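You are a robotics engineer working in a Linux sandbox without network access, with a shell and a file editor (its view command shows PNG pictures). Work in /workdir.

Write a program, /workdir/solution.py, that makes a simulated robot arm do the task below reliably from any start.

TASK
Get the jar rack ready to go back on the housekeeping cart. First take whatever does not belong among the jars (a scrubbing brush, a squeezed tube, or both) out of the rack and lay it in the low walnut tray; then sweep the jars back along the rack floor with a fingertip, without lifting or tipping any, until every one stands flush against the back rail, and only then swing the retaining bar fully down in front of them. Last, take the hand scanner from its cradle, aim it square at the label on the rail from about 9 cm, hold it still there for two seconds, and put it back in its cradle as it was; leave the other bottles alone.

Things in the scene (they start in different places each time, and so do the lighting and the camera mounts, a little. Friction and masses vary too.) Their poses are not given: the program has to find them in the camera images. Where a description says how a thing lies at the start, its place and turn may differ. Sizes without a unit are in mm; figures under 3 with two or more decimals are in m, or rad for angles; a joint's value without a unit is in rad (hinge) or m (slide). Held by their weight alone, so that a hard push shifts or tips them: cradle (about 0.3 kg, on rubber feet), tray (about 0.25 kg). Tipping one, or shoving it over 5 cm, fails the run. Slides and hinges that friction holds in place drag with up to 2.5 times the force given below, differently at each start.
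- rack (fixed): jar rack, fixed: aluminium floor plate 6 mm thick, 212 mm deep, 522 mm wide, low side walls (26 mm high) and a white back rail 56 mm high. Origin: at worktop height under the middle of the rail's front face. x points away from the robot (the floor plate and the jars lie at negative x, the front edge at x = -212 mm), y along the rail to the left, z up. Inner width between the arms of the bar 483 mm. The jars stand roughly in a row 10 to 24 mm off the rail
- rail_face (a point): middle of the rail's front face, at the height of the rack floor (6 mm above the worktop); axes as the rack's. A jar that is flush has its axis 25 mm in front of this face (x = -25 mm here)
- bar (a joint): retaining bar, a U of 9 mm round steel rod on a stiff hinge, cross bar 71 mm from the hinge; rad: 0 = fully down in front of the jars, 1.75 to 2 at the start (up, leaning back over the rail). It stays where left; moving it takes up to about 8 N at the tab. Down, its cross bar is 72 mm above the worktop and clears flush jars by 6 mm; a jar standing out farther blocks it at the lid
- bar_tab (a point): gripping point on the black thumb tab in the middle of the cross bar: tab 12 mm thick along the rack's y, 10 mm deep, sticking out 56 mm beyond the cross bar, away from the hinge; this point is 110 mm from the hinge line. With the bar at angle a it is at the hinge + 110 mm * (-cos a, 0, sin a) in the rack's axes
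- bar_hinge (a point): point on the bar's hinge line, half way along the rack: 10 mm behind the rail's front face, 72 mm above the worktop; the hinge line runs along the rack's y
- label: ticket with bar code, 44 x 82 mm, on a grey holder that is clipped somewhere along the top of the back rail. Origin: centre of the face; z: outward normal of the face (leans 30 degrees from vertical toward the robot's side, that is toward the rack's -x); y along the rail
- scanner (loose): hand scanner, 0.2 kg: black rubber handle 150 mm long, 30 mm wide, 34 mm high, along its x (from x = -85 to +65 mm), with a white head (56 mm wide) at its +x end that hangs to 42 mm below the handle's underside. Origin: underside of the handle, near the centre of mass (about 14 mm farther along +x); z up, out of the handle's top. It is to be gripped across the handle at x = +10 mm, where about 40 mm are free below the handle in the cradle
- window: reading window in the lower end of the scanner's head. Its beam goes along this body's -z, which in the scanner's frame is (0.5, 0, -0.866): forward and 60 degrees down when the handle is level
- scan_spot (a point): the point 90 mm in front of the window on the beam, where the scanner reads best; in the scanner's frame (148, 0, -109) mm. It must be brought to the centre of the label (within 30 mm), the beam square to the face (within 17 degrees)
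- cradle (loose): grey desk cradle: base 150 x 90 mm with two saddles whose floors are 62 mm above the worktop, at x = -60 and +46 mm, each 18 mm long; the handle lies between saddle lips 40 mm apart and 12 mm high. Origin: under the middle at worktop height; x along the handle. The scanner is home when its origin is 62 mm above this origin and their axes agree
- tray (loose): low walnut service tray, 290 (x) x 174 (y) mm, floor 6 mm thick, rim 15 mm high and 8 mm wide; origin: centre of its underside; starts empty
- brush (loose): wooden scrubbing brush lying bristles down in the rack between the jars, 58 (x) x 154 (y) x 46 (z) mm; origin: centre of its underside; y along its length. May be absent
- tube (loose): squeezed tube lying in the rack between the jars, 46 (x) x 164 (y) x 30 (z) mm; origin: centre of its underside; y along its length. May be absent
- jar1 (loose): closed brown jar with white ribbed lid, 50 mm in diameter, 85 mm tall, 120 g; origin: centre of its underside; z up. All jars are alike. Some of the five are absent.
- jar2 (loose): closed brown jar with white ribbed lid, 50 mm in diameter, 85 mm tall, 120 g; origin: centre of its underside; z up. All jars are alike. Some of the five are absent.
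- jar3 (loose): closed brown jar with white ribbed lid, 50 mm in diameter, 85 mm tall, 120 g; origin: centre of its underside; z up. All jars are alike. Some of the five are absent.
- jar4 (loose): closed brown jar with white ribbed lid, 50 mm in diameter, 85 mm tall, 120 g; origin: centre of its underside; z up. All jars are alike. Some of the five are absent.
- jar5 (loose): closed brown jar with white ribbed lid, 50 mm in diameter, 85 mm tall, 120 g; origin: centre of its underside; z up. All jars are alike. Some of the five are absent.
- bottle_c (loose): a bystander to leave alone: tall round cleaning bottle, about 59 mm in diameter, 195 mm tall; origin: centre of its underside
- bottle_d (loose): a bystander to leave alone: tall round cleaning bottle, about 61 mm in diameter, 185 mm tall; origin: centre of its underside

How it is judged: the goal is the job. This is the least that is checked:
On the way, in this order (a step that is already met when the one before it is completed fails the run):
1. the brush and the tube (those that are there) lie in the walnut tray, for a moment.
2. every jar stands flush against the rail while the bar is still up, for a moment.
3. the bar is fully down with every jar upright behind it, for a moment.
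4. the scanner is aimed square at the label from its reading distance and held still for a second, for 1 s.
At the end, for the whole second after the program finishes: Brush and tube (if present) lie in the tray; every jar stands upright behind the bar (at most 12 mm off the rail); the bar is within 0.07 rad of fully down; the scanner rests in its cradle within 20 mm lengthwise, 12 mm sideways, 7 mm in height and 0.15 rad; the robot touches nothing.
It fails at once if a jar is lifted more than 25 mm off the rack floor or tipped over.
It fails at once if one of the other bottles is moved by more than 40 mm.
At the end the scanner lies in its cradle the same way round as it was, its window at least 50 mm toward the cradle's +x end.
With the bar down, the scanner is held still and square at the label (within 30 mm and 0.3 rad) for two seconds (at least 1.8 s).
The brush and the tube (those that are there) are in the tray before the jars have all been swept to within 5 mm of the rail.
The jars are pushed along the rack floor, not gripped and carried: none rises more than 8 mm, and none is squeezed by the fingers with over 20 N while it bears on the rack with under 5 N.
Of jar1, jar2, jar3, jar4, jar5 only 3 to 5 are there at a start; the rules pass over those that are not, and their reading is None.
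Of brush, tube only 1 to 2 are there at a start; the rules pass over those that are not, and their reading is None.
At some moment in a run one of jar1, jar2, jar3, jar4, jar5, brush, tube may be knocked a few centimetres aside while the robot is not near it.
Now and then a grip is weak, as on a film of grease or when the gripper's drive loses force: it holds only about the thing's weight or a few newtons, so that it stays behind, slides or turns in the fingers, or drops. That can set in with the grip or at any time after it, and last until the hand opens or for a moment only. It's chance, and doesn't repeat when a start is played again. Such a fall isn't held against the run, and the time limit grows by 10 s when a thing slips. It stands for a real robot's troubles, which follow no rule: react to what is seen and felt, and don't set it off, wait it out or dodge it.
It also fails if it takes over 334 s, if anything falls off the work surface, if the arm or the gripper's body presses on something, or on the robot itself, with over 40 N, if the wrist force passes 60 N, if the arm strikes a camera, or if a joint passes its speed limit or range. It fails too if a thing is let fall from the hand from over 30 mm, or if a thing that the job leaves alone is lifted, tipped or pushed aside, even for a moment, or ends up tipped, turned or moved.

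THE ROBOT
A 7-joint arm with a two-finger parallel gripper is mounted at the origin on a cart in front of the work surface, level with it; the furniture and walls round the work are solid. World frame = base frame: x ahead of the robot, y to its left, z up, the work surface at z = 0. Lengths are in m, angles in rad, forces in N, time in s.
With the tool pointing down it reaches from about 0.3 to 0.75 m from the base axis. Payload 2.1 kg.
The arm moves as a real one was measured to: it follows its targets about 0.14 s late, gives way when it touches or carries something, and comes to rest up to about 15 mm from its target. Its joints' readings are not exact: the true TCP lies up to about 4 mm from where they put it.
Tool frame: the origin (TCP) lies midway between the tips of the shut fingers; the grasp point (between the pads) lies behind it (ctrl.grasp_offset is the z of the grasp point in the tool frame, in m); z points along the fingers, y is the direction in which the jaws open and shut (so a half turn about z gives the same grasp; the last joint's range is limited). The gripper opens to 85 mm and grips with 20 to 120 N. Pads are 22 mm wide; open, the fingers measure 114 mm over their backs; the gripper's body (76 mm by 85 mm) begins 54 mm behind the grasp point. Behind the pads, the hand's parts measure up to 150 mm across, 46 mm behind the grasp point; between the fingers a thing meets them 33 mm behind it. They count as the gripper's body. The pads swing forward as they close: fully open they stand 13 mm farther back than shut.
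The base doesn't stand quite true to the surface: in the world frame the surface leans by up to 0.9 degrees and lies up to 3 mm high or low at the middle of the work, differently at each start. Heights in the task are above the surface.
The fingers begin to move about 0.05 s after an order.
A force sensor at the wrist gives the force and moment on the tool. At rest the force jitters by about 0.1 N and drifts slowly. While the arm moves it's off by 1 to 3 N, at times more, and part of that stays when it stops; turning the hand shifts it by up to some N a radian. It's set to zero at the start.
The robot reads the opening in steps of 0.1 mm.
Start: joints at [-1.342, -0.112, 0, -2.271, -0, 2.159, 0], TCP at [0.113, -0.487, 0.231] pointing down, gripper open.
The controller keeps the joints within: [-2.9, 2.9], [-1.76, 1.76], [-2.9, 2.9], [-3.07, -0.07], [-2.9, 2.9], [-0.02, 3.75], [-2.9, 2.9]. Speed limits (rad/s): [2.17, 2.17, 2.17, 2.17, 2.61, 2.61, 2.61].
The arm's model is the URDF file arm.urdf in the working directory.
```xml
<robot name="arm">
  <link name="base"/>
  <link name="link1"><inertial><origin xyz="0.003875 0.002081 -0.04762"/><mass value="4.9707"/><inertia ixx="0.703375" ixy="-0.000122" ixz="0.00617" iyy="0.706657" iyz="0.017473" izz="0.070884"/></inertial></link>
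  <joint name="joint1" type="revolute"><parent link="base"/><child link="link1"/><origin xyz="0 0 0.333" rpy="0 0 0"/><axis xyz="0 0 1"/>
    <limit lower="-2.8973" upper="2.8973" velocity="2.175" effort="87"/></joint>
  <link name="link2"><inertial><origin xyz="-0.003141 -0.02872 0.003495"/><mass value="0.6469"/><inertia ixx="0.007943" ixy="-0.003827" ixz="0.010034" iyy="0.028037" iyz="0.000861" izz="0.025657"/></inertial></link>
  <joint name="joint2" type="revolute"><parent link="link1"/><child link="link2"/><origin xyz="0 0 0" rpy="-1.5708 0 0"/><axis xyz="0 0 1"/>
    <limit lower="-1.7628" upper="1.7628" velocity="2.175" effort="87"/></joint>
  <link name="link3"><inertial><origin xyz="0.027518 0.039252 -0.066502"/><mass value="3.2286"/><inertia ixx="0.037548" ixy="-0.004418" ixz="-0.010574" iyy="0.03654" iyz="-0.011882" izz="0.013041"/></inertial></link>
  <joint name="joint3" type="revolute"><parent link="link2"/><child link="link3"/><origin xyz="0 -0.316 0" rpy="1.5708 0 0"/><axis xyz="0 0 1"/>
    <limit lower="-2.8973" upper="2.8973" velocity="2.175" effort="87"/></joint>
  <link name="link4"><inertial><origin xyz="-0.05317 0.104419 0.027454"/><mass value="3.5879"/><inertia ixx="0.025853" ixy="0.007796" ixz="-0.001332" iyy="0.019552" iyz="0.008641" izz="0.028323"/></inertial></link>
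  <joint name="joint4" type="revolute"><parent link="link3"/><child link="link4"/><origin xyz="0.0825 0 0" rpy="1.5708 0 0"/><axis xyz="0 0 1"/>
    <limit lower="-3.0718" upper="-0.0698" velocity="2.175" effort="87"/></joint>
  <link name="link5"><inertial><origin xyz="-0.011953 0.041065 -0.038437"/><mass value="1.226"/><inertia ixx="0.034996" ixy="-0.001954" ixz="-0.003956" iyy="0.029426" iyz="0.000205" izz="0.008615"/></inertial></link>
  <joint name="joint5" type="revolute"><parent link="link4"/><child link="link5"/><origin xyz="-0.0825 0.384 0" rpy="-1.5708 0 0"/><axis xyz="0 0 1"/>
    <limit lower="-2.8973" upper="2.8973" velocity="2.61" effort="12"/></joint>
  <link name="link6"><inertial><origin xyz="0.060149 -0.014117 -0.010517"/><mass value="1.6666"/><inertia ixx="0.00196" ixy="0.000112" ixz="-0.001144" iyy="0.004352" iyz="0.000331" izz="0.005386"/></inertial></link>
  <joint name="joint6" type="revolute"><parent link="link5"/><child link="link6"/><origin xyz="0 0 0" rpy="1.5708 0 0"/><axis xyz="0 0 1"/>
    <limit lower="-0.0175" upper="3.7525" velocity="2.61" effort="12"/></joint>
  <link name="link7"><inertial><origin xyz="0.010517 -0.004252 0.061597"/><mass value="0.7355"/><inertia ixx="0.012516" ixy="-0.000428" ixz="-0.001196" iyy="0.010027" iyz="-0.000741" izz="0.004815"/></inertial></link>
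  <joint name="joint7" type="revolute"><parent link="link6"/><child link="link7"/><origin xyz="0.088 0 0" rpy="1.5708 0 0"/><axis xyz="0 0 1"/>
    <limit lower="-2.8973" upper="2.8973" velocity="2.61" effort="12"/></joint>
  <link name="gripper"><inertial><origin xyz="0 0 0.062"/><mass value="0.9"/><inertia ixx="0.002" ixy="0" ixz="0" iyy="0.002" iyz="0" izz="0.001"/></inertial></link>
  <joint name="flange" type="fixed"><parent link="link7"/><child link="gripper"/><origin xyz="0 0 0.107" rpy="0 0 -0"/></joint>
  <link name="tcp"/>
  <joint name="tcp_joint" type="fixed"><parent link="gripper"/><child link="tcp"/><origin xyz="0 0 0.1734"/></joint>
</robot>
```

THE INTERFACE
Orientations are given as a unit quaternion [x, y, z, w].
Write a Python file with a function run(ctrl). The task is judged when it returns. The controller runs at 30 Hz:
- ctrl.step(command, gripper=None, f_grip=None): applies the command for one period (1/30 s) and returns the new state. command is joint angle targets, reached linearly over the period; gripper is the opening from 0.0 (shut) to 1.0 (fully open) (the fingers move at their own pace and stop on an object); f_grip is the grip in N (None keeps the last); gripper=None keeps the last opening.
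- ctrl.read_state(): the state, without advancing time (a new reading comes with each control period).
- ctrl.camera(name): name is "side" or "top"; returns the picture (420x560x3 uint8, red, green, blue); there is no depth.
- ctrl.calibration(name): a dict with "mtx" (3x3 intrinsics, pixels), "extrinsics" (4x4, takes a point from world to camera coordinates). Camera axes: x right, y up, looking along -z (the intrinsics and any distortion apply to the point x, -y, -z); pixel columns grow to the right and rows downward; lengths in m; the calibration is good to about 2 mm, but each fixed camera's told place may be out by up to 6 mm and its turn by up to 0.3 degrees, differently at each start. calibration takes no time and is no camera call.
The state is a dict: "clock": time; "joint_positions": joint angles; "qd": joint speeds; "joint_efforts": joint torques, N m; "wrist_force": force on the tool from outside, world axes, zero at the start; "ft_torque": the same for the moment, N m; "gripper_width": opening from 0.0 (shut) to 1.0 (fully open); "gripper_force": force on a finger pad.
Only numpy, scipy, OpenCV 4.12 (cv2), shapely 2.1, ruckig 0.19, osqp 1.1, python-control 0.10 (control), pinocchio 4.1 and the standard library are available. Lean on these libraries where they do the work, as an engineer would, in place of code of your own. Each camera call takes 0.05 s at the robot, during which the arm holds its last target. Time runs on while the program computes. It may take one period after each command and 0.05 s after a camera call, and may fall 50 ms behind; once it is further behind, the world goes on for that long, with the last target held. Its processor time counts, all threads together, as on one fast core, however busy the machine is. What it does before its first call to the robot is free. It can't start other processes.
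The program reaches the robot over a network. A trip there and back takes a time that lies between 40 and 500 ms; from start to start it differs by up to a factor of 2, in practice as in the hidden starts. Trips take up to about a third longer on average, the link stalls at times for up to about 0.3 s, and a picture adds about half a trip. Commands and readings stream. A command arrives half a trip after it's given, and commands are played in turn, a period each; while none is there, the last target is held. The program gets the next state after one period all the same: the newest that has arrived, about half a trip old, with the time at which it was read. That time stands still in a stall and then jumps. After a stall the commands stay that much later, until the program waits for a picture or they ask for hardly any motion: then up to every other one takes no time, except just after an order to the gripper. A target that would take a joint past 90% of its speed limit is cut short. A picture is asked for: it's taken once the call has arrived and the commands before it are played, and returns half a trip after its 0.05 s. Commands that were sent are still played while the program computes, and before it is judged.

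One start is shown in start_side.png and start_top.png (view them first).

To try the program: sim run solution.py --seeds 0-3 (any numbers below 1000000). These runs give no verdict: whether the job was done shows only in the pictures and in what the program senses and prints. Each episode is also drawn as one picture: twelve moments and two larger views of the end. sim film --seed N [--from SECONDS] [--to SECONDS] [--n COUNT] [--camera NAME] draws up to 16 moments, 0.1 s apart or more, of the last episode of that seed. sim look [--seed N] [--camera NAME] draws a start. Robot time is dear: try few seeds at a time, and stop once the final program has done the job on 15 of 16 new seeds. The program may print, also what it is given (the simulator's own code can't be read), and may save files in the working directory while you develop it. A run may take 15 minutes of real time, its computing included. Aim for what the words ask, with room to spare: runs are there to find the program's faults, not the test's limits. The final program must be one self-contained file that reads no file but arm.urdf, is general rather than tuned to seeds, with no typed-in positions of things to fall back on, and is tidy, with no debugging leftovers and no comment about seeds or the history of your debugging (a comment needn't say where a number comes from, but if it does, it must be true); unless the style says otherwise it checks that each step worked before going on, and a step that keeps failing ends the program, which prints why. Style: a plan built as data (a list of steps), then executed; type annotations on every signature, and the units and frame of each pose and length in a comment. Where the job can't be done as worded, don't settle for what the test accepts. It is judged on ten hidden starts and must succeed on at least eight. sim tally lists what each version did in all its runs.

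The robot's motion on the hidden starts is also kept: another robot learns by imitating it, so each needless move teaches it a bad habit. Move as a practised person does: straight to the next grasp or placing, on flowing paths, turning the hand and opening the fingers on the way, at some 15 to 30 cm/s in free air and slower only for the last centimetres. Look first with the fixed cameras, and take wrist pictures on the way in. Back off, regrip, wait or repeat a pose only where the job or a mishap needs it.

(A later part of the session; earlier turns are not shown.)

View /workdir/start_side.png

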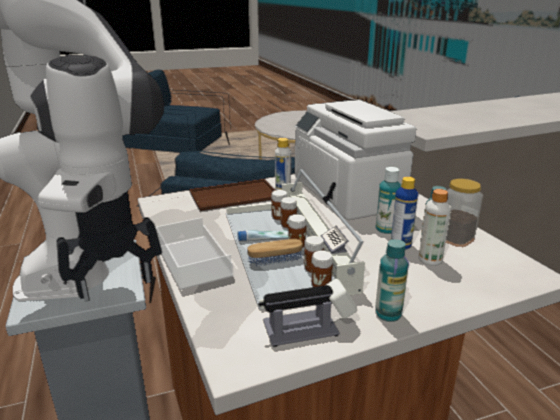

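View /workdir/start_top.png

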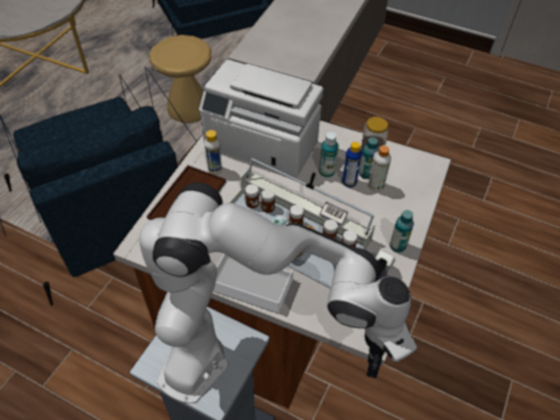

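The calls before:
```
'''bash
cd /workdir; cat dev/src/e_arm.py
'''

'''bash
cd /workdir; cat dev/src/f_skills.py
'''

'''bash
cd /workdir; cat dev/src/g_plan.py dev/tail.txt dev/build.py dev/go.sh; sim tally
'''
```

```text
# ----------------------------------------------------------------------------------------- arm

FAST, NEAR, SLOW, GENTLE = 0.28, 0.18, 0.07, 0.03  # m/s: free air, between things, the last centimetres, touching down


@dataclass(frozen=True)
class Waypoint:
    """The tool's pose (world), the speed of the leg that leads to it (m/s), how far from it the
    path may start to round the corner (m), and the opening to take on that leg (m)."""
    pose: Array
    speed: float = FAST
    blend: float = 0.05
    opening: float | None = None


def trajectory(start: Array, waypoints: Sequence[Waypoint], top_speed: float) -> tuple[Array, Array]:
    """One tool pose (world) per period along a rounded path from rest to rest, never faster than
    `top_speed` (m/s), and the leg each is on."""
    lever, acceleration = 0.2, 0.9  # m of path that a rad of turn counts as; m/s^2
    poses = np.array([start] + [w.pose for w in waypoints])
    # The hand's attitude is taken as outward lean, sideways tilt and yaw, so it stays in the arm's plane.
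    down, outward = Rotation.from_euler("x", np.pi), np.arctan2(poses[:, 1, 3], poses[:, 0, 3])
    angles = (Rotation.from_euler("z", -outward) * Rotation.from_matrix(poses[:, :3, :3]) * down).as_euler("YXZ")
    angles[:, 2] = np.unwrap(angles[:, 2]) + outward
    corners = np.c_[poses[:, :3, 3], lever * angles]
    lengths = np.linalg.norm(np.diff(corners, axis=0), axis=1) + 1e-9
    blends = np.r_[0, np.minimum([w.blend for w in waypoints[:-1]], np.minimum(lengths[:-1], lengths[1:])), 0]
    fit = np.minimum(1, lengths / (blends[:-1] + blends[1:] + 1e-9))
    blends[1:-1] *= np.minimum(fit[:-1], fit[1:])
    knots = np.r_[0, np.cumsum(lengths)]
    along = np.linspace(0, knots[-1], max(int(knots[-1] / 0.001), 8))
    points = np.column_stack([np.interp(along, knots, column) for column in corners.T])
    directions = np.diff(corners, axis=0) / lengths[:, None]
    for knot, blend, turn in zip(knots[1:-1], blends[1:-1], np.diff(directions, axis=0)):
        points += np.outer(np.maximum(blend - np.abs(along - knot), 0) ** 2 / (4 * blend + 1e-9), turn)
    legs = (np.searchsorted(knots, along) - 1).clip(0, len(waypoints) - 1)
    distance = np.r_[0, np.cumsum(np.linalg.norm(np.diff(points, axis=0), axis=1) + 1e-9)]
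    bend = np.linalg.norm(np.gradient(np.gradient(points, distance, axis=0), distance, axis=0), axis=1)
    square = np.minimum(np.minimum([w.speed for w in waypoints], top_speed)[legs] ** 2, 1.2 * acceleration / (bend + 1e-6))
    square[[0, -1]] = 0
    room = 2 * acceleration * distance
    square = np.minimum(np.minimum.accumulate(square - room) + room, np.minimum.accumulate((square + room)[::-1])[::-1] - room)
    speed = np.sqrt(square.clip(1e-8))
    times = np.r_[0, np.cumsum(2 * np.diff(distance) / (speed[1:] + speed[:-1]))]
    progress = gaussian_filter1d(np.interp(np.arange(-2 * DT, times[-1] + 4 * DT, DT), times, distance), 1.3, mode="nearest")
    points = np.column_stack([np.interp(progress, distance, column) for column in points.T])
    outward = np.arctan2(points[:, 1], points[:, 0])
    turns = Rotation.from_euler("z", outward) * Rotation.from_euler("YXZ", points[:, 3:] / lever - np.outer(outward, UP)) * down
    out = np.tile(np.eye(4), (len(points), 1, 1))
    out[:, :3, :3], out[:, :3, 3] = turns.as_matrix(), points[:, :3]
    return out, legs[np.searchsorted(distance, progress).clip(0, len(legs) - 1)]


class Arm:
    """Makes the soft, sticky arm follow tool paths closely.

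    The arm acts as a spring and damper to its target, partly at the joints and partly at the
    flange, with dry friction in the joints. The target is set ahead of the wanted angles by just
    the stretch that yields the torque needed; an integrator takes up what is left.
    """
    JOINT_SPRING, FLANGE_SPRING = np.array([40, 30, 50, 25, 35, 25, 10]), np.repeat([400, 15], 3)
    JOINT_DAMPER, FLANGE_DAMPER = np.array([4, 6, 5, 5, 3, 2, 1]), np.repeat([37, 2], 3)
    FRICTION = np.array([1.05, 1.35, 0.8, 0.82, 0.35, 0.34, 0.37])  # N m
    TORQUE_OFFSET = np.array([-0.68, -1.14, -0.6, 0.6, 0, 0.05, 0])  # N m
    ROTOR = np.array([0.2, 0.3, 0.2, 0.12, 0.05, 0.05, 0.03])  # kg m^2
    GRIP = 24.0  # N: ample for these things, and harmless if one turns against the finger links
    MAX_STEP = 0.75 * DT * np.array([2.17] * 4 + [2.61] * 3)  # rad per period

    def __init__(self, ctrl: Any, kinematics: Kinematics) -> None:
        self.ctrl, self.kinematics = ctrl, kinematics
        self.state = ctrl.read_state()
        self.wanted = np.array(self.state["joint_positions"])  # rad
        self.target = kinematics.tool(self.wanted)  # the tool's wanted pose, world
        self.command = self.wanted.copy()  # rad
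        self.history: deque[Array] = deque([self.wanted] * 20, maxlen=20)
        self.forces: deque[Array] = deque([np.zeros(3)], maxlen=3)  # N, world: the latest readings
        self.force_zero = np.zeros(3)  # N, world: follows the sensor's drift and the load's weight
        self.late = 0.0  # periods by which stalls of the link have put the commands behind
        self.error = np.zeros(7)  # rad, off the recent path
        self.trim = np.zeros(7)  # N m, the integrator
        self.load = np.zeros(3)  # N, world: force the tool is to exert
        self.yielding = np.zeros((0, 3))  # world directions in which errors are left alone
        self.opening = FULL_OPENING  # m
        self.squeezes: deque[float] = deque([0.0], maxlen=6)  # N, the latest readings of a pad

    @property
    def tool(self) -> Array:
        """The tool's pose (world) as read."""
        return self.kinematics.tool(np.asarray(self.state["joint_positions"]))

    @property
    def force(self) -> Array:
        """Contact force on the tool (N, world), lightly smoothed."""
        return np.mean(self.forces, axis=0) - self.force_zero

    @property
    def width(self) -> float:
        """Opening as read (m)."""
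        return self.state["gripper_width"] * FULL_OPENING

    @property
    def empty(self) -> bool:
        """The fingers are shut on nothing."""
        return self.width < 0.005

    @property
    def slack(self) -> bool:
        """The pads have hardly been pressing in the latest readings."""
        return max(self.squeezes) < 0.35 * self.GRIP

    def tick(self, q: Array, speed: Array = np.zeros(7), acceleration: Array = np.zeros(7)) -> None:
        """One period toward joint angles q (rad), passing them at `speed` and `acceleration`."""
        kinematics = self.kinematics
        flange, tcp = kinematics.jacobian(q, kinematics.flange), kinematics.jacobian(q, kinematics.tcp)[:3]
        spring = np.diag(self.JOINT_SPRING) + flange.T * self.FLANGE_SPRING @ flange
        damper = np.diag(self.JOINT_DAMPER) + flange.T * self.FLANGE_DAMPER @ flange
        error = self.error
        if len(self.yielding):
            free = self.yielding @ tcp
            give = np.linalg.solve(spring, free.T)
            error = error - give @ np.linalg.solve(free @ give, free @ error)
        self.trim = (self.trim * (1 - 0.3 * DT) + 1.2 * DT * spring @ error).clip(-1.5 * self.FRICTION, 1.5 * self.FRICTION)
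        inertia = pin.crba(kinematics.model, kinematics.data, q) + np.diag(self.ROTOR)
        torque = (inertia @ acceleration + damper @ speed + self.TORQUE_OFFSET + self.trim + tcp.T @ self.load
                  + self.FRICTION * np.tanh((speed + 3 * error) / 0.012))
        goal = q + np.linalg.solve(spring, torque)
        goal = goal.clip(kinematics.model.lowerPositionLimit + 0.03, kinematics.model.upperPositionLimit - 0.03)
        self.command = self.command + (goal - self.command).clip(-self.MAX_STEP, self.MAX_STEP)
        self.wanted = q
        self.history.appendleft(q)
        before, self.state = self.state, self.ctrl.step(self.command, self.opening / FULL_OPENING, self.GRIP)
        if self.state["clock"] > before["clock"] + 0.35:  # a pause for pictures has let the commands catch up
            self.late = 0.0
        if self.state["clock"] <= before["clock"]:
            self.late, self.error = min(self.late + 1, 12), np.zeros(7)
            return
        self.forces.append(np.asarray(self.state["wrist_force"]))
        self.squeezes.append(self.state["gripper_force"])
        if not len(self.yielding) and np.linalg.norm(self.force) < 4:
            self.force_zero = self.force_zero + 0.06 * self.force
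        if np.abs(speed).max() < 0.02:
            self.late = max(self.late - 0.5, 0)
        # Readings are some periods old, so the error is taken from the nearest point of the recent path.
        recent = np.array(self.history)[2:7 + int(self.late)] - self.state["joint_positions"]
        legs = np.diff(recent, axis=0)
        share = (-np.sum(recent[:-1] * legs, axis=1) / (np.sum(legs ** 2, axis=1) + 1e-12)).clip(0, 1)
        errors = recent[:-1] + share[:, None] * legs
        nearest = np.linalg.norm(errors, axis=1).argmin()
        self.error = errors[nearest]
        if nearest == len(errors) - 1 and np.abs(speed).max() > 0.1:
            self.late = min(self.late + 0.5, 12)

    def joint_path(self, waypoints: Sequence[Waypoint]) -> tuple[Array, Array, Array]:
        """Tool poses (world), legs and joint angles (rad, the present ones first) for each period,
        slowed down if a joint would have to hurry."""
        model, top_speed = self.kinematics.model, FAST
        for _ in range(4):
            poses, legs = trajectory(self.target, waypoints, top_speed)
            path = [self.wanted]
            for target in poses:
                path.append(self.kinematics.solve(target, path[-1], 2))
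            angles = np.array(path)
            if (angles < model.lowerPositionLimit + 0.03).any() or (angles > model.upperPositionLimit - 0.03).any():
                break
            hurry = (np.abs(np.diff(angles[1:], axis=0)) / self.MAX_STEP).max() / 0.85
            if hurry < 1:
                return poses, legs, angles
            top_speed *= max(0.9 / hurry, 0.5)
        raise StepFailed("the way there is beyond the arm's reach")

    def move(self, waypoints: Sequence[Waypoint], until: Callable[[int], bool] | None = None) -> bool:
        """Move through the waypoints and come to rest; True if `until(leg)` cut it short."""
        poses, legs, angles = self.joint_path(waypoints)
        speeds = np.gradient(angles, DT, axis=0)
        accelerations = gaussian_filter1d(np.gradient(speeds, DT, axis=0), 1.0, axis=0)
        for period, (self.target, leg) in enumerate(zip(poses, legs), 1):
            if waypoints[leg].opening is not None:
                self.opening = waypoints[leg].opening
            self.tick(angles[period], speeds[period], accelerations[period])
            if until is not None and until(int(leg)):
                if np.linalg.norm(self.force) < 4:
                    self.brake(angles[period:])
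                return True
        return self.wait((2 + self.late) * DT, until and partial(until, len(waypoints) - 1))

    def brake(self, angles: Array) -> None:
        """Come smoothly to rest along the rest of a path (joint angles in rad, one row per period)."""
        self.load, periods = np.zeros(3), np.arange(len(angles))
        for progress in np.cumsum(np.linspace(0.9, 0, 9)):
            q = np.array([np.interp(progress, periods, joint) for joint in angles.T])
            self.tick(q, (q - self.wanted) / DT)
        self.target = self.kinematics.tool(self.wanted)
        self.wait((2 + self.late) * DT)

    def wait(self, seconds: float, until: Callable[[], bool] | None = None) -> bool:
        """Hold the wanted pose; True if `until` came true first."""
        for _ in range(round(seconds / DT)):
            if until is not None and until():
                return True
            self.tick(self.wanted)
        return False

    def feeler(self, first_leg: int, limit: float, direction: Array | None = None) -> Callable[[int], bool]:
        """A condition for `move`: from `first_leg` on, a new contact of `limit` (N) is felt, along
        `direction` (world) if one is given. Late readings of the last contact do not count."""
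        free = False

        def felt(leg: int) -> bool:
            nonlocal free
            force = np.linalg.norm(self.force) if direction is None else self.force @ direction
            free = free or force < limit / 2
            return bool(free and leg >= first_leg and force > limit)

        return felt

    def set_fingers(self, opening: float) -> None:
        """Open or close to `opening` (m), and wait until the fingers are there or grip something."""
        self.opening = opening
        self.wait(1.2, lambda: abs(self.width - opening) < 0.002 or (opening < self.width and not self.slack))

    def relax(self) -> None:
        """Stop pressing: take the place the tool has reached as the wanted one."""
        self.target = shifted(self.target, self.tool[:3, 3] - self.target[:3, 3])
        self.wanted = self.kinematics.solve(self.target, self.wanted)
        self.history.extend([self.wanted] * self.history.maxlen)
        self.error, self.load, self.yielding = np.zeros(7), np.zeros(3), np.zeros((0, 3))
        self.wait(2 * DT)
```

```text
# -------------------------------------------------------------------------------------- skills

CRUISE = 0.15  # m, world: TCP height at which the hand, and a stray in it, pass over the jars
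PUSH_LEAN, PUSH_HEIGHT = 0.45, 0.012  # rad; m, of the TCP above the rack floor: too low to tip a jar
FINGERTIP = (0.008, 0.0, 0.0)  # m, tool frame: where the shut fingers bear on a jar
# The tab has to turn between the pads as the bar swings, so only its end is pinched, by their tips.
TAB_PINCH, PAD_PINCH = (-0.115, 0.0, 0.0), (0.0, 0.0, -0.010)  # m, bar frame; m, tool frame
HANDLE_GRIP = (0.016, 0.0, 0.022)  # m, scanner frame: over its centre of mass, clear of the finger links
FLUSH, BEFORE_BAR = 0.004, 0.03  # m, gap to the rail: most for a flush jar, least for one outside the bar


class Robot:
    """The skills of the job. Each acts, feels and looks, and so keeps the scene up to date; the
    tests of what is done read that scene."""

    def __init__(self, ctrl: Any, kinematics: Kinematics) -> None:
        self.arm, self.eyes = Arm(ctrl, kinematics), Eyes(ctrl, kinematics)
        self.scene = self.eyes.scene
        self.grasp_point = np.array([0, 0, ctrl.grasp_offset])  # m, tool frame
        self.way_out: list[Waypoint] = []  # leads the hand clear; the next move begins with it
        self.strays: list[str] = []
        self.lost: set[str] = set()
        self.swept: set[Body] = set()
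        self.surveyed = self.counted = self.bar_down = self.scanned = self.inspected = False

    # Moves that the skills share

    def go(self, waypoints: Sequence[Waypoint], until: Callable[[int], bool] | None = None) -> bool:
        """Leave the last place and move on through `waypoints` without a stop; see `Arm.move`."""
        lead, self.way_out, self.inspected = self.way_out, [], False
        return self.arm.move([*lead, *waypoints], until and (lambda leg: until(leg - len(lead))))

    def leave_upward(self, aside: Vector = (0, 0, 0)) -> None:
        """Plan to leave up to the cruising height, drifting by `aside` (m, world)."""
        here = self.arm.target
        self.way_out = [Waypoint(shifted(here, UP * max(CRUISE - here[2, 3], 0) + aside), FAST, 0.055)]

    def let_go(self, opening: float) -> None:
        """Stop pressing, open to `opening` (m) and plan to leave upward."""
        self.arm.relax()
        self.arm.set_fingers(opening)
        self.leave_upward()

    def take(self, grasp: Array, opening: float) -> None:
        """Come down to the tool pose `grasp` (world), the fingers at `opening` (m), and grip."""
        arm = self.arm
        path = [Waypoint(shifted(grasp, UP * max(CRUISE - grasp[2, 3], 0.08)), FAST, 0.06, opening),
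                Waypoint(shifted(grasp, UP * 0.03), NEAR), Waypoint(grasp, SLOW)]
        if self.go(path, arm.feeler(1, 8.0, UP)):
            arm.relax()
            if arm.tool[2, 3] > grasp[2, 3] + 0.006:
                self.leave_upward()
                raise StepFailed("a finger landed on something")
        arm.set_fingers(0)
        if arm.slack and not arm.empty:
            arm.set_fingers(opening)
            arm.set_fingers(0)
        if arm.empty or arm.slack:
            self.let_go(opening)
            raise StepFailed("the fingers found no hold")

    def hold(self, body: Body, centre: Vector) -> None:
        """Enter a long thing as held: the pads have squared it and centred the point `centre` (m, its frame)."""
        held = inverse(self.arm.tool) @ body.world
        roll, pitch, yaw = pin.rpy.matrixToRpy(held[:3, :3])
        held = pose(apply(held, centre) * (1, 0, 1), nearest_turn(0, yaw, np.pi), pitch, nearest_turn(0, roll, np.pi / 2))
        self.scene.attach(body, self.eyes["hand"], self.eyes["hand"].world @ held @ pose(-np.array(centre)), np.zeros(6))

    def set_down(self, lay: Array, height: float, blend: float) -> None:
        """Carry what is held at `height` (m, world) to over the tool pose `lay` (world), and lower it
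        until it is felt to rest, or has left the fingers. `blend` (m) rounds the way down."""
        arm = self.arm
        path = [Waypoint(shifted(lay, UP * (height - lay[2, 3])), FAST, blend), Waypoint(shifted(lay, UP * 0.02), NEAR),
                Waypoint(shifted(lay, UP * 0.005), SLOW), Waypoint(shifted(lay, UP * -0.015), GENTLE)]
        landed, blocked = arm.feeler(2, 4.0, UP), arm.feeler(0, 14.0)

        def rests(leg: int) -> bool:
            if leg >= 2:
                arm.yielding = UP[None]
            return (landed(leg) and arm.tool[2, 3] < lay[2, 3] + 0.006) or blocked(leg) or arm.empty

        self.go(path, rests)
        LOG('laid', (inverse(lay) @ arm.tool)[:3, 3], arm.force, arm.width)

    def look_for(self, name: str, rests: Sequence[Array], least: float) -> None:
        """Take the arm out of the cameras' way, over the tray, and search for a fallen thing (see
        `Eyes.find_fallen`)."""
        tray = self.eyes["tray"].world
        self.go([Waypoint(hand_pose(tray[:3, 3] + UP * 0.2, heading(tray)))])
        self.eyes.capture()
        self.eyes.refine(*self.eyes.check_jars(self.eyes.jars))
        if not self.eyes.find_fallen(name, rests, least):
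            raise StepFailed(f"the {name} is nowhere to be seen")
        self.lost.discard(name)

    def clearance(self, tool: Array, opening: float, jars: Iterable[Body]) -> float:
        """Room (m, at most 0.03) between the jars and the hand at `tool` (world) and `opening` (m)."""
        room = 0.03
        for jar in jars:
            points = apply(inverse(jar.world) @ tool, hand_cloud(opening))
            gaps = np.maximum(np.hypot(points[:, 0], points[:, 1]) - JAR_RADIUS, points[:, 2] - JAR_HEIGHT)
            room = min(room, gaps.min())
        return room

    # Looking

    def survey(self) -> None:
        """Find everything with both cameras."""
        self.eyes.survey()
        self.strays = [name for name in STRAYS if self.eyes[name].parts]
        if not self.strays:
            raise StepFailed("neither brush nor tube is to be seen")
        self.surveyed = True

    def take_stock(self) -> None:
        """Look for the strays and jars again. Once the strays are in the tray, the arm is beside the
        rack and both cameras see all of it: then the jars are counted and the label is found."""
        eyes = self.eyes
        eyes.capture()
        seen = {name: eyes.check_stray(name) for name in self.strays if name not in self.lost}
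        self.lost |= {name for name in seen if seen[name] is False}
        if not self.counted and all(map(self.in_tray, self.strays)):
            eyes.find_jars()
            eyes.find_label()
            self.counted = len(eyes.jars) >= 3 and bool(eyes["label"].parts)
            others = [*eyes.jars, eyes["label"], eyes["cradle"], eyes["scanner"]]
        else:
            others = eyes.check_jars(eyes.jars)
        eyes.refine(eyes["rack"], eyes["tray"], *others, *(eyes[name] for name in seen if seen[name]))

    def inspect(self) -> None:
        """Take the hand clear and look everything over."""
        eyes = self.eyes
        if self.way_out:
            self.go([])
        if self.holding_scanner():
            eyes.capture()
            eyes.check_held_scanner(self.grasp_point)
            return
        self.take_stock()
        if self.bar_down:
            if eyes["scanner"].parent is eyes["cradle"] and not eyes.check_scanner():
                self.lost.add("scanner")
        else:
            eyes.check_bar()
        self.inspected = True

    # Brush and tube

    def footprint(self, name: str, world: Array) -> Polygon:
        """Outline (m, tray frame) of a stray at the pose `world`."""
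        return MultiPoint(apply(inverse(self.eyes["tray"].world) @ world, STRAYS[name].corners)[:, :2]).convex_hull

    @staticmethod
    def tray_outline(inset: float) -> Polygon:
        """The tray's outline (m, tray frame), drawn in by `inset` (m)."""
        half_x, half_y = TRAY_SIZE[0] / 2 - inset, TRAY_SIZE[1] / 2 - inset
        return MultiPoint(grid((-half_x, half_x), (-half_y, half_y))).convex_hull

    def in_tray(self, name: str) -> bool:
        """The stray lies within the tray's rim, or there is no such thing here."""
        if name not in self.strays:
            return True
        return name not in self.lost and self.tray_outline(0).contains(self.footprint(name, self.eyes[name].world))

    def stray_grasp(self, name: str) -> Array:
        """Tool pose (world) across a stray, as near its best place as the jars beside it allow."""
        stray, world = STRAYS[name], self.eyes[name].world
        options = []
        for offset in span(0.04, 0.005):
            tip = apply(world, (stray.grip_x + offset, 0, stray.size[2] / 2)) + UP * (stray.tip_height - stray.size[2] / 2)
            grasp = hand_pose(tip, nearest_turn(heading(world), np.arctan2(tip[1], tip[0]) / 2, np.pi))
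            options.append((min(self.clearance(grasp, stray.opening, self.eyes.jars), 0.009) - 0.1 * abs(offset), grasp))
        return max(options, key=lambda option: option[0])[1]

    def tray_slot(self, name: str) -> Array:
        """Pose (world) in which to lay the held stray: lengthwise in the tray, with room all round."""
        stray, tray = STRAYS[name], self.eyes["tray"].world
        others = [other for other in self.strays if other != name]
        if all(map(self.in_tray, others)):
            places = grid(span(0.04, 0.02), span(0.04, 0.005))  # m, tray frame
            taken = [self.footprint(other, self.eyes[other].world) for other in others]
        else:
            toward_rack = np.sign(apply(inverse(tray), self.eyes["rack"].world[:3, 3])[1])
            places, taken = np.array([(0, toward_rack * (0.064 - stray.size[1] / 2))]), []
        roll, _, yaw = pin.rpy.matrixToRpy(pose(roll=np.pi)[:3, :3] @ self.eyes[name].local[:3, :3])
        slots = [tray @ pose((*place, TRAY_FLOOR), yaw) @ stray.resting(roll) for place in places]
        rim = self.tray_outline(TRAY_RIM).exterior

        def merit(slot: Array) -> float:
            outline = self.footprint(name, slot)
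            room = [outline.distance(other) - 0.008 - 20 * outline.intersection(other).area for other in taken]
            return min(*room, rim.distance(outline), 0.04) - 0.08 * np.linalg.norm(outline.centroid.coords[0])

        return max(slots, key=merit)

    def stow(self, name: str) -> None:
        """Take the brush or the tube and lay it in the tray."""
        arm, eyes, stray, body = self.arm, self.eyes, STRAYS[name], self.eyes[name]
        if name in self.lost:
            rolls = np.pi / 2 * np.arange(4 if name == "brush" else 1)
            self.look_for(name, [stray.resting(roll) for roll in rolls], 0.8 * stray.least_score)
            return
        self.take(self.stray_grasp(name), stray.opening)
        origin, release = body.world, min(arm.width + 0.016, FULL_OPENING)
        self.hold(body, (0, 0, stray.size[2] / 2))
        slot = self.tray_slot(name)
        lay = slot @ inverse(body.local)
        self.scene.attach(body, eyes.worktop, origin, eyes.STANDING)
        # Drawn back as it rises, it passes in front of the jars rather than over them.
        self.leave_upward(eyes["rack"].world[:3, 0] * (0 if self.counted else -0.045))
        self.set_down(lay, CRUISE, 0.1)
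        if arm.empty:
            self.let_go(stray.opening)
            raise StepFailed(f"the {name} slipped from the fingers")
        if np.linalg.norm(arm.tool[:2, 3] - lay[:2, 3]) > 0.03:
            arm.relax()
            self.leave_upward(UP * 0.05)
            self.set_down(lay, CRUISE + 0.05, 0.1)
        self.let_go(release)
        self.scene.attach(body, eyes["tray"], slot, eyes.STANDING)
        self.take_stock()

    # Jars

    @staticmethod
    def gap(jar: Body) -> float:
        """Distance (m) between a jar and the rail."""
        return -jar.local[0, 3] - JAR_RADIUS

    def loose_jars(self) -> list[Body]:
        """The jars that have not been felt against the rail, or have left it since."""
        limit = BEFORE_BAR if self.bar_down else FLUSH
        return [jar for jar in self.eyes.jars if jar not in self.swept or self.gap(jar) > limit]

    def pushing(self, tip: Vector, direction: Array) -> Array:
        """Tool pose (world) with the fingertip at `tip` (m), facing `direction` (both x, y in the rack frame)."""
        rack = self.eyes["rack"].world
        yaw = heading(rack) + np.arctan2(direction[1], direction[0])
        place = apply(rack, (*tip, RACK_FLOOR + PUSH_HEIGHT))
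        room = ramp(np.hypot(*place[:2]), 0.28, 0.5)  # near the base, the arm cannot fold enough to lean fully
        tool = hand_pose(place, yaw, PUSH_LEAN * room)
        return shifted(tool, -(tool[:3, :3] @ FINGERTIP) * (1, 1, 0))

    def push_line(self, jar: Body) -> tuple[Array, Array, Array]:
        """Where the fingertip meets a jar, where it is when the jar meets the rail (m, rack frame),
        and the direction between: straight back, unless another jar or the bar's arm is in the way."""
        start = jar.local[:2, 3]
        ahead = np.array([other.local[1, 3] for other in self.eyes.jars if other.local[0, 3] > start[0]] + [np.inf])
        lanes = start[1] + span(0.06, 0.002)
        free = lanes[(np.abs(lanes[:, None] - ahead).min(1) > 2 * JAR_RADIUS) & (np.abs(lanes) < 0.214)]
        aside = free[np.abs(free - start[1]).argmin()] - start[1] if len(free) else 0.0
        angle = np.clip(np.arctan2(aside, max(self.gap(jar), 0.01)), -0.6, 0.6)
        direction = np.array([np.cos(angle), np.sin(angle)])
        meet = start - JAR_RADIUS * direction
        return meet, meet + direction * max(self.gap(jar), 0) / direction[0], direction

    def next_jar(self) -> Body:
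        """The first jar in the shortest order in which the hand brushes none that is still to be pushed."""
        here = apply(inverse(self.eyes["rack"].world), self.arm.target[:3, 3])[1]
        jars, crowding = self.loose_jars(), Counter()
        for jar, other in permutations(jars, 2):
            if abs(jar.local[1, 3] - other.local[1, 3]) < 0.11:
                meet, home, direction = self.push_line(jar)
                room = min(self.clearance(self.pushing(tip, direction), 0.0, [other]) for tip in (meet, home))
                crowding[jar, other] = max(0.005 - room, 0)

        def cost(order: Sequence[Body]) -> float:
            travel = np.abs(np.diff([here, *(jar.local[1, 3] for jar in order), 0])).sum()
            return travel + 100 * sum(crowding[pair] for pair in combinations(order, 2))

        return min(permutations(jars), key=cost)[0]

    def push(self, jar: Body) -> None:
        """Push one jar back with the fingertip until the rail is felt."""
        arm, rack = self.arm, self.eyes["rack"].world
        meet, home, direction = self.push_line(jar)
        behind = meet - 0.022 * direction
        tip = apply(inverse(rack) @ arm.target, FINGERTIP)
        if self.way_out or tip[2] > 0.05:
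            above = shifted(self.pushing(behind - (0.03, 0), direction), UP * (CRUISE - 0.035))
            path = [Waypoint(above, FAST, 0.06, 0.0), Waypoint(self.pushing(behind, direction), NEAR, 0.015)]
        else:
            low, high = sorted((tip[1], behind[1]))
            lane = min([behind[0], *(other.local[0, 3] - JAR_RADIUS - 0.02 for other in self.eyes.jars
                                     if low - 0.045 < other.local[1, 3] < high + 0.045)])
            path = [Waypoint(self.pushing((lane, y), direction), FAST, 0.022) for y in (tip[1], behind[1])]
        path += [Waypoint(self.pushing(meet - 0.005 * direction, direction), NEAR),
                 Waypoint(self.pushing(home - 0.004 * direction, direction), SLOW),
                 Waypoint(self.pushing(home + 0.03 * direction, direction), GENTLE)]
        forward = rack[:3, :2] @ direction
        bumped, stopped = arm.feeler(1, 10.0), arm.feeler(len(path) - 2, 4.5, -forward)

        def felt(leg: int) -> bool:
            if leg >= len(path) - 2:
                arm.yielding = forward[None]
            return stopped(leg) or bumped(leg)

        met = self.go(path, felt)
        beyond = (apply(inverse(rack) @ arm.tool, FINGERTIP)[:2] - home) @ direction
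        LOG('push', self.gap(jar), jar.local[1, 3], met, beyond, arm.force)
        arm.relax()
        if not met or abs(beyond) > 0.007:
            self.leave_jars()
            raise StepFailed("the rail was not felt behind the jar where it should be")
        jar.local = pose((-JAR_RADIUS, home[1] + JAR_RADIUS * direction[1], RACK_FLOOR))
        self.swept.add(jar)

    def leave_jars(self) -> None:
        """Plan to leave the jars backward and up."""
        here, rack = self.arm.target, self.eyes["rack"].world
        self.way_out = [Waypoint(shifted(here, rack[:3, :3] @ (-0.03, 0, 0.015)), FAST, 0.03),
                        Waypoint(shifted(here, rack[:3, :3] @ (-0.035, 0, CRUISE - 0.02)), FAST, 0.07)]

    def sweep(self) -> None:
        """Push the jars home one after the other, with a glance at the rest after each."""
        if not self.counted:
            raise StepFailed("the label and at least three jars are not to be seen")
        if self.bar_angle() < 1.3:
            self.grip_tab()
            self.swing_bar(1.75)
        for _ in self.loose_jars():
            self.push(self.next_jar())
            if not self.loose_jars():
                break
            self.eyes.capture(["side"])
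            self.eyes.refine(*self.eyes.check_jars(jar for jar in self.eyes.jars if jar not in self.swept))
        self.leave_jars()

    # Bar

    def bar_angle(self) -> float:
        """The bar's angle (rad)."""
        bar = self.eyes["bar"].local
        return float(np.arctan2(bar[0, 2], bar[0, 0]))

    def tab_grasp(self, angle: float) -> Array:
        """Tool pose (world) that holds the tab with the bar at `angle` (rad)."""
        rack = self.eyes["rack"].world
        tool = hand_pose(apply(rack @ pose(HINGE, pitch=angle), TAB_PINCH), heading(rack), 0.5 - 0.05 * angle)
        return tool @ pose(-np.array(PAD_PINCH))

    def grip_tab(self) -> None:
        """Take hold of the bar's tab: from the front if it stands up, else from above."""
        arm, grasp = self.arm, self.tab_grasp(self.bar_angle())
        approach = np.array((-0.06, 0, -0.025) if self.bar_angle() > 1.3 else (0, 0, -0.06))  # m, tool frame
        path = [Waypoint(grasp @ pose(approach), FAST, 0.05, 0.045), Waypoint(grasp @ pose(approach / 5), NEAR),
                Waypoint(grasp, SLOW)]
        if self.go(path, arm.feeler(1, 10.0)):
            arm.relax()
            self.way_out = path[:1]
            raise StepFailed("a finger struck something on the way to the tab")
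        arm.set_fingers(0)
        if arm.empty:
            self.release_tab()
            raise StepFailed("the fingers missed the tab")

    def release_tab(self) -> None:
        """Open the fingers and plan to leave the tab backward and up."""
        self.let_go(0.04)
        back = self.arm.target @ pose((0, 0, -0.05))
        self.way_out = [Waypoint(shifted(back, UP * max(CRUISE - back[2, 3], 0)), FAST, 0.06)]

    def swing_bar(self, goal: float) -> None:
        """Swing the gripped bar to `goal` (rad), or to its stop if that is 0, and let go."""
        arm, hinge, start = self.arm, self.eyes["rack"].world @ pose(HINGE), self.bar_angle()
        sense = 1 if goal else -1
        end = goal - 0.08 if goal else min(0.08, start - 0.01)
        angles = np.linspace(start, end, 2 + int(abs(end - start) / 0.15))[1:]
        path = [Waypoint(self.tab_grasp(angle), 0.13 if abs(angle - end) > 0.2 else SLOW) for angle in angles]
        path.append(Waypoint(self.tab_grasp(goal or -0.35), GENTLE))
        drag = 0.0  # N
        track: deque[tuple[float, float]] = deque(maxlen=5)  # time (s), angle (rad)

        def still() -> bool:
            return len(track) == track.maxlen and abs(track[-1][1] - track[0][1]) < 0.008

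        def held_up(leg: int) -> bool:
            """Lends the arm most of the force the stiff hinge takes; true once the bar will not budge."""
            nonlocal drag
            x, _, z = apply(inverse(hinge) @ arm.tool, PAD_PINCH)
            angle = np.arctan2(z, -x)
            tangent = sense * hinge[:3, :3] @ (np.sin(angle), 0, np.cos(angle))
            resistance = -arm.force @ tangent
            if leg < len(path) - 1 or resistance < drag or angle > 0.06:
                drag += 0.25 * (np.clip(resistance, 0, 22) - drag)
            arm.load = 0.8 * drag * tangent
            if not track or arm.state["clock"] > track[-1][0]:
                track.append((arm.state["clock"], angle))
            firm = resistance > (max(drag + 5, 12) if angle < 0.06 else 26)
            return (firm and still()) or arm.empty or np.linalg.norm(arm.force) > 38

        arm.yielding = np.eye(3)
        arm.move(path, held_up)
        reached, slipped = track[-1][1], arm.empty or not (goal or still())
        LOG('bar', slipped, reached, drag, arm.force, arm.width)
        self.release_tab()
        self.bar_down = not goal and not slipped and -0.12 < reached < 0.04
        self.eyes["bar"].local = pose(HINGE, pitch=0.0 if self.bar_down else max(reached, 0.05))
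        if slipped or reached < -0.12:
            raise StepFailed("the tab slipped in the fingers")
        if not self.bar_down and not (goal and reached > goal - 0.3):
            raise StepFailed("the bar is blocked")

    def lower_bar(self) -> None:
        """Swing the bar down, provided the jars are seen to be flush still."""
        self.grip_tab()
        self.eyes.capture()
        self.eyes.refine(*self.eyes.check_jars(self.eyes.jars))
        LOG('gaps', np.array([round(self.gap(j) * 1e3, 1) for j in self.eyes.jars]))
        if self.loose_jars():
            self.release_tab()
        else:
            self.swing_bar(0.0)

    # Scanner

    def holding_scanner(self) -> bool:
        """The scanner is in the hand."""
        return self.eyes["scanner"].parent is self.eyes["hand"]

    def home(self) -> Array:
        """The scanner's pose (world) when it lies in its cradle."""
        return self.eyes["cradle"].world @ pose((0, 0, SADDLE_HEIGHT))

    def scanner_home(self) -> bool:
        """The scanner lies in its cradle."""
        if self.holding_scanner() or "scanner" in self.lost:
            return False
        off = inverse(self.home()) @ self.eyes["scanner"].world
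        return bool(np.all(np.abs(off[:3, 3]) < (0.012, 0.008, 0.005)) and np.linalg.norm(pin.log3(off[:3, :3])) < 0.1)

    def take_scanner(self) -> None:
        """Grip the scanner across its handle."""
        scanner = self.eyes["scanner"]
        if "scanner" in self.lost:
            # It rests on its tail and its head, which may have landed on something; or it lies over.
            tail = np.array([-0.08, 0, 0])  # m, scanner frame
            rests = [pose(tail, pitch=pitch) @ pose(-tail) for pitch in (-0.25, -0.45, -0.65, -0.85)]
            self.look_for("scanner", [*rests, pose((0, 0.017, 0.02), roll=np.pi / 2)], 0.35)
        roll, pitch, yaw = pin.rpy.matrixToRpy(scanner.world[:3, :3])
        if abs(roll) > 0.7:
            raise StepFailed("the scanner lies on its side, and this hand cannot right it")
        grip = pose(apply(scanner.world, HANDLE_GRIP), yaw, np.clip(pitch, -0.6, 0.6), np.pi)
        self.take(grip @ pose(-self.grasp_point), 0.065)
        if self.arm.width > 0.032:
            self.let_go(0.065)
            raise StepFailed("the fingers are not across the handle's width")
        self.hold(scanner, HANDLE_GRIP)
        here = self.arm.target
        self.way_out = [Waypoint(shifted(here, UP * 0.02), NEAR), Waypoint(shifted(here, UP * 0.11), FAST, 0.06)]

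    def scan(self) -> None:
        """Aim the scanner square at the label from its reading distance and hold it still. Pictures
        at the start and at the end of the hold confirm the aim."""
        arm, scanner = self.arm, self.eyes["scanner"]
        aim = self.eyes["label"].world @ pose(pitch=np.pi / 6) @ pose(-np.array(SCAN_SPOT))
        weak = self.go([Waypoint(aim @ inverse(scanner.local))], lambda _: arm.slack)
        for seconds in (0.15, 1.7):
            if weak or arm.wait(seconds, lambda: arm.slack):
                self.return_scanner()
                raise StepFailed("the grip on the scanner went weak")
            self.eyes.capture()
            self.eyes.check_held_scanner(self.grasp_point)
            miss = inverse(aim) @ arm.tool @ scanner.local
            LOG('aim', apply(miss, SCAN_SPOT) - SCAN_SPOT, pin.log3(miss[:3, :3]))
            if np.linalg.norm(apply(miss, SCAN_SPOT) - SCAN_SPOT) > 0.015 or np.linalg.norm(pin.log3(miss[:3, :3])) > 0.15:
                raise StepFailed("the scanner has shifted in the fingers")
        self.scanned = True

    def return_scanner(self) -> None:
        """Lay the scanner in its cradle."""
        arm, scanner = self.arm, self.eyes["scanner"]
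        lay = self.home() @ inverse(scanner.local)
        if not arm.empty:
            over = np.linalg.norm(arm.target[:2, 3] - lay[:2, 3]) < 0.02
            self.set_down(lay, max(arm.target[2, 3], lay[2, 3] + 0.025) if over else lay[2, 3] + 0.11, 0.07)
        slipped = arm.empty
        if not slipped and arm.tool[2, 3] > lay[2, 3] + 0.007:
            arm.relax()
            self.way_out = [Waypoint(shifted(arm.target, UP * 0.04), NEAR)]
            raise StepFailed("the scanner did not go down between the saddles' lips")
        self.let_go(0.06)
        self.scene.attach(scanner, self.eyes["cradle"], self.home(), np.zeros(6))
        if slipped:
            raise StepFailed("the scanner slipped from the fingers")
```

```text
# ---------------------------------------------------------------------------------------- plan

@dataclass(frozen=True)
class Step:
    """One step of the job: `act` is tried, at most `tries` times, while `done` is false."""
    name: str
    act: Callable[[], None]
    done: Callable[[], bool]
    tries: int = 4


def make_plan(robot: Robot) -> list[Step]:
    """The job, in order."""
    return [
        Step("find everything", robot.survey, lambda: robot.surveyed, 2),
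        *(Step(f"lay the {name} in the tray", partial(robot.stow, name), partial(robot.in_tray, name), 6) for name in STRAYS),
        Step("sweep the jars to the rail", robot.sweep, lambda: robot.counted and not robot.loose_jars(), 6),
        Step("swing the bar down", robot.lower_bar, lambda: robot.bar_down, 5),
        Step("take the scanner", robot.take_scanner,
             lambda: robot.holding_scanner() or (robot.scanned and robot.scanner_home()), 6),
        Step("scan the label", robot.scan, lambda: robot.scanned, 6),
        Step("put the scanner back", robot.return_scanner, robot.scanner_home),
        Step("look the job over", robot.inspect, lambda: robot.inspected),
    ]


def execute(plan: Sequence[Step], robot: Robot) -> None:
    """Always work on the first step that is not done, so that one undone by a mishap is redone.
    After a failure the robot looks everything over before it goes on."""
    tries: Counter[str] = Counter()
    trouble: dict[str, str] = {}
    while step := next((step for step in plan if not step.done()), None):
        if tries[step.name] == step.tries:
            print(f"Stopped: could not {step.name}: {trouble.get(step.name, 'it does not stay done')}.")
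            return
        tries[step.name] += 1
        print(f"{robot.arm.state['clock']:5.1f} s: {step.name}")
        try:
            step.act()
        except StepFailed as failure:
            trouble[step.name] = str(failure)
            print(f"{robot.arm.state['clock']:5.1f} s: failed: {failure}")
            if robot.surveyed:
                with suppress(StepFailed):
                    robot.inspect()
    print("Done: rack cleared, jars flush, bar down, label scanned, scanner back in its cradle.")


def run(ctrl: Any) -> None:
    """Entry point."""
    cv2.setNumThreads(1)
    kinematics = Kinematics()
    for opening in (0.0, *(stray.opening for stray in STRAYS.values())):
        hand_cloud(opening)
    robot = Robot(ctrl, kinematics)
    execute(make_plan(robot), robot)

import pickle, time, traceback
_line=[]
def LOG(*a):
    _line.append(' '.join(f'{x:.3f}' if isinstance(x,(float,np.floating)) else np.array2string(x,precision=4,suppress_small=True) if isinstance(x,np.ndarray) else str(x) for x in a))
_print=print; _text=[]
def print(*a):
    if _line: _text.append('        '+' | '.join(_line)); _line.clear()
    _text.append(' '.join(map(str,a))); _print(*a)
_run=run; F={}; FAULT=open('dev/fault.txt').read().strip(); FAULT=FAULT.split(':') if FAULT else None
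def run(ctrl):
    rec=dict(steps=[],pics=[],cal={n:ctrl.calibration(n) for n in CAMERAS}); R=[]
    class C:
        grasp_offset=ctrl.grasp_offset
        calibration=staticmethod(ctrl.calibration); read_state=staticmethod(ctrl.read_state)
        def step(s,q,g,f):
            if FAULT and not F.get('n',0)>9 and _text and FAULT[0] in ' '.join(_text) and g==0 and ctrl.read_state()['gripper_force']>10 or 0<F.get('n',0)<=9:
                F['k']=F.get('k',0)+1
                if F['k']>float(FAULT[1])*30:
                    F['n']=F.get('n',0)+1; F.setdefault('w',ctrl.read_state()['gripper_width']); g=F['w']+.25
            st=ctrl.step(q,g,f); rec['steps'].append((q.copy(),R[0].arm.wanted.copy(),g,st)); return st
        def camera(s,n):
            im=ctrl.camera(n); rec['pics'].append((n,im,ctrl.read_state(),len(rec['steps']))); return im
    i0=Robot.__init__
    def init(s,*a): R.append(s); i0(s,*a)
    Robot.__init__=init
    f0=Scene.fit; rec['scenes']=[]
    def fit(s,views,wanted,*a,**k):
        f0(s,views,wanted,*a,**k)
        rec['scenes'].append((len(rec['pics']),len(views),{n:(b.world,bool(len(b.parts)),b.local) for n,b in s.bodies.items()}))
    Scene.fit=fit
    try: _run(C())
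    except BaseException: print(traceback.format_exc()[-900:])
    print('end'); rec['text']=_text
    key=int(abs(rec['cal']['side']['extrinsics'][0,3])*1e7); _print('KEY',key)
    pickle.dump(rec,open(f'dev/data/run_{key}.pkl','wb'))
"""Concatenates the sources: solution.py (log lines removed) and dev/dbg.py (with recording)."""
import glob,re,os
os.chdir('/workdir')
src=''.join(open(f).read() for f in sorted(glob.glob('dev/src/*.py')))
open('solution.py','w').write(re.sub(r'(?m)^ *LOG\(.*\n','',src))
open('dev/dbg.py','w').write(src+open('dev/tail.txt').read())
#!/bin/bash
# usage: go.sh seeds [q]
cd /workdir; python dev/build.py; sim run dev/dbg.py --seeds $1 > /tmp/out.txt 2>&1
python - "$2" <<'P'
import re,os,pickle,sys
t=open('/tmp/out.txt').read()
for blk in re.split(r'(?m)^(?=seed \d+:)',t):
    m=re.match(r'seed (\d+):',blk); k=re.search(r'KEY (\d+)',blk)
    if not(m and k): print(blk); continue
    f=f'dev/data/r{m[1]}.pkl'; os.rename(f'dev/data/run_{k[1]}.pkl',f)
    print('\n'.join(l for l in blk.splitlines() if l.startswith('seed') or 'peaks' in l).replace('(forces smoothed over 0.04 s; joint_speed as a share of its limit)',''))
    T=pickle.load(open(f,'rb'))['text']
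    print('\n'.join(T) if not sys.argv[1] else '\n'.join(l for l in T if re.search('failed|Stopped|Done|Trace',l)))
P
version 1, dev/probe0.py: 1 runs, on seeds 0; peak wrist force 0 N, highest fall 0 mm, largest shift of a thing to be left alone 0 mm
version 2, dev/probe1.py: 1 runs, on seeds 0; peak wrist force 12 N, highest fall 0 mm, largest shift of a thing to be left alone 0 mm
version 3, dev/grab.py: 24 runs, on seeds 0-23; peak wrist force 0 N, highest fall 0 mm, largest shift of a thing to be left alone 0 mm
version 4, dev/dbg.py: 1 runs, on seeds 0; peak wrist force 26 N, highest fall 0 mm, largest shift of a thing to be left alone 0 mm
version 5, dev/dbg.py: 4 runs, on seeds 10,12,19,23; peak wrist force 35 N, highest fall 0 mm, largest shift of a thing to be left alone 0 mm
version 6, dev/dbg.py: 6 runs, on seeds 1-5,10; peak wrist force 22 N, highest fall 0 mm, largest shift of a thing to be left alone 0 mm
version 7, dev/dbg.py: 4 runs, on seeds 3,6-8; peak wrist force 42 N, highest fall 46 mm, largest shift of a thing to be left alone 0 mm
version 8, dev/dbg.py: 2 runs, on seeds 6,8; peak wrist force 23 N, highest fall 44 mm, largest shift of a thing to be left alone 0 mm
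The program as it stands hasn't run.
```

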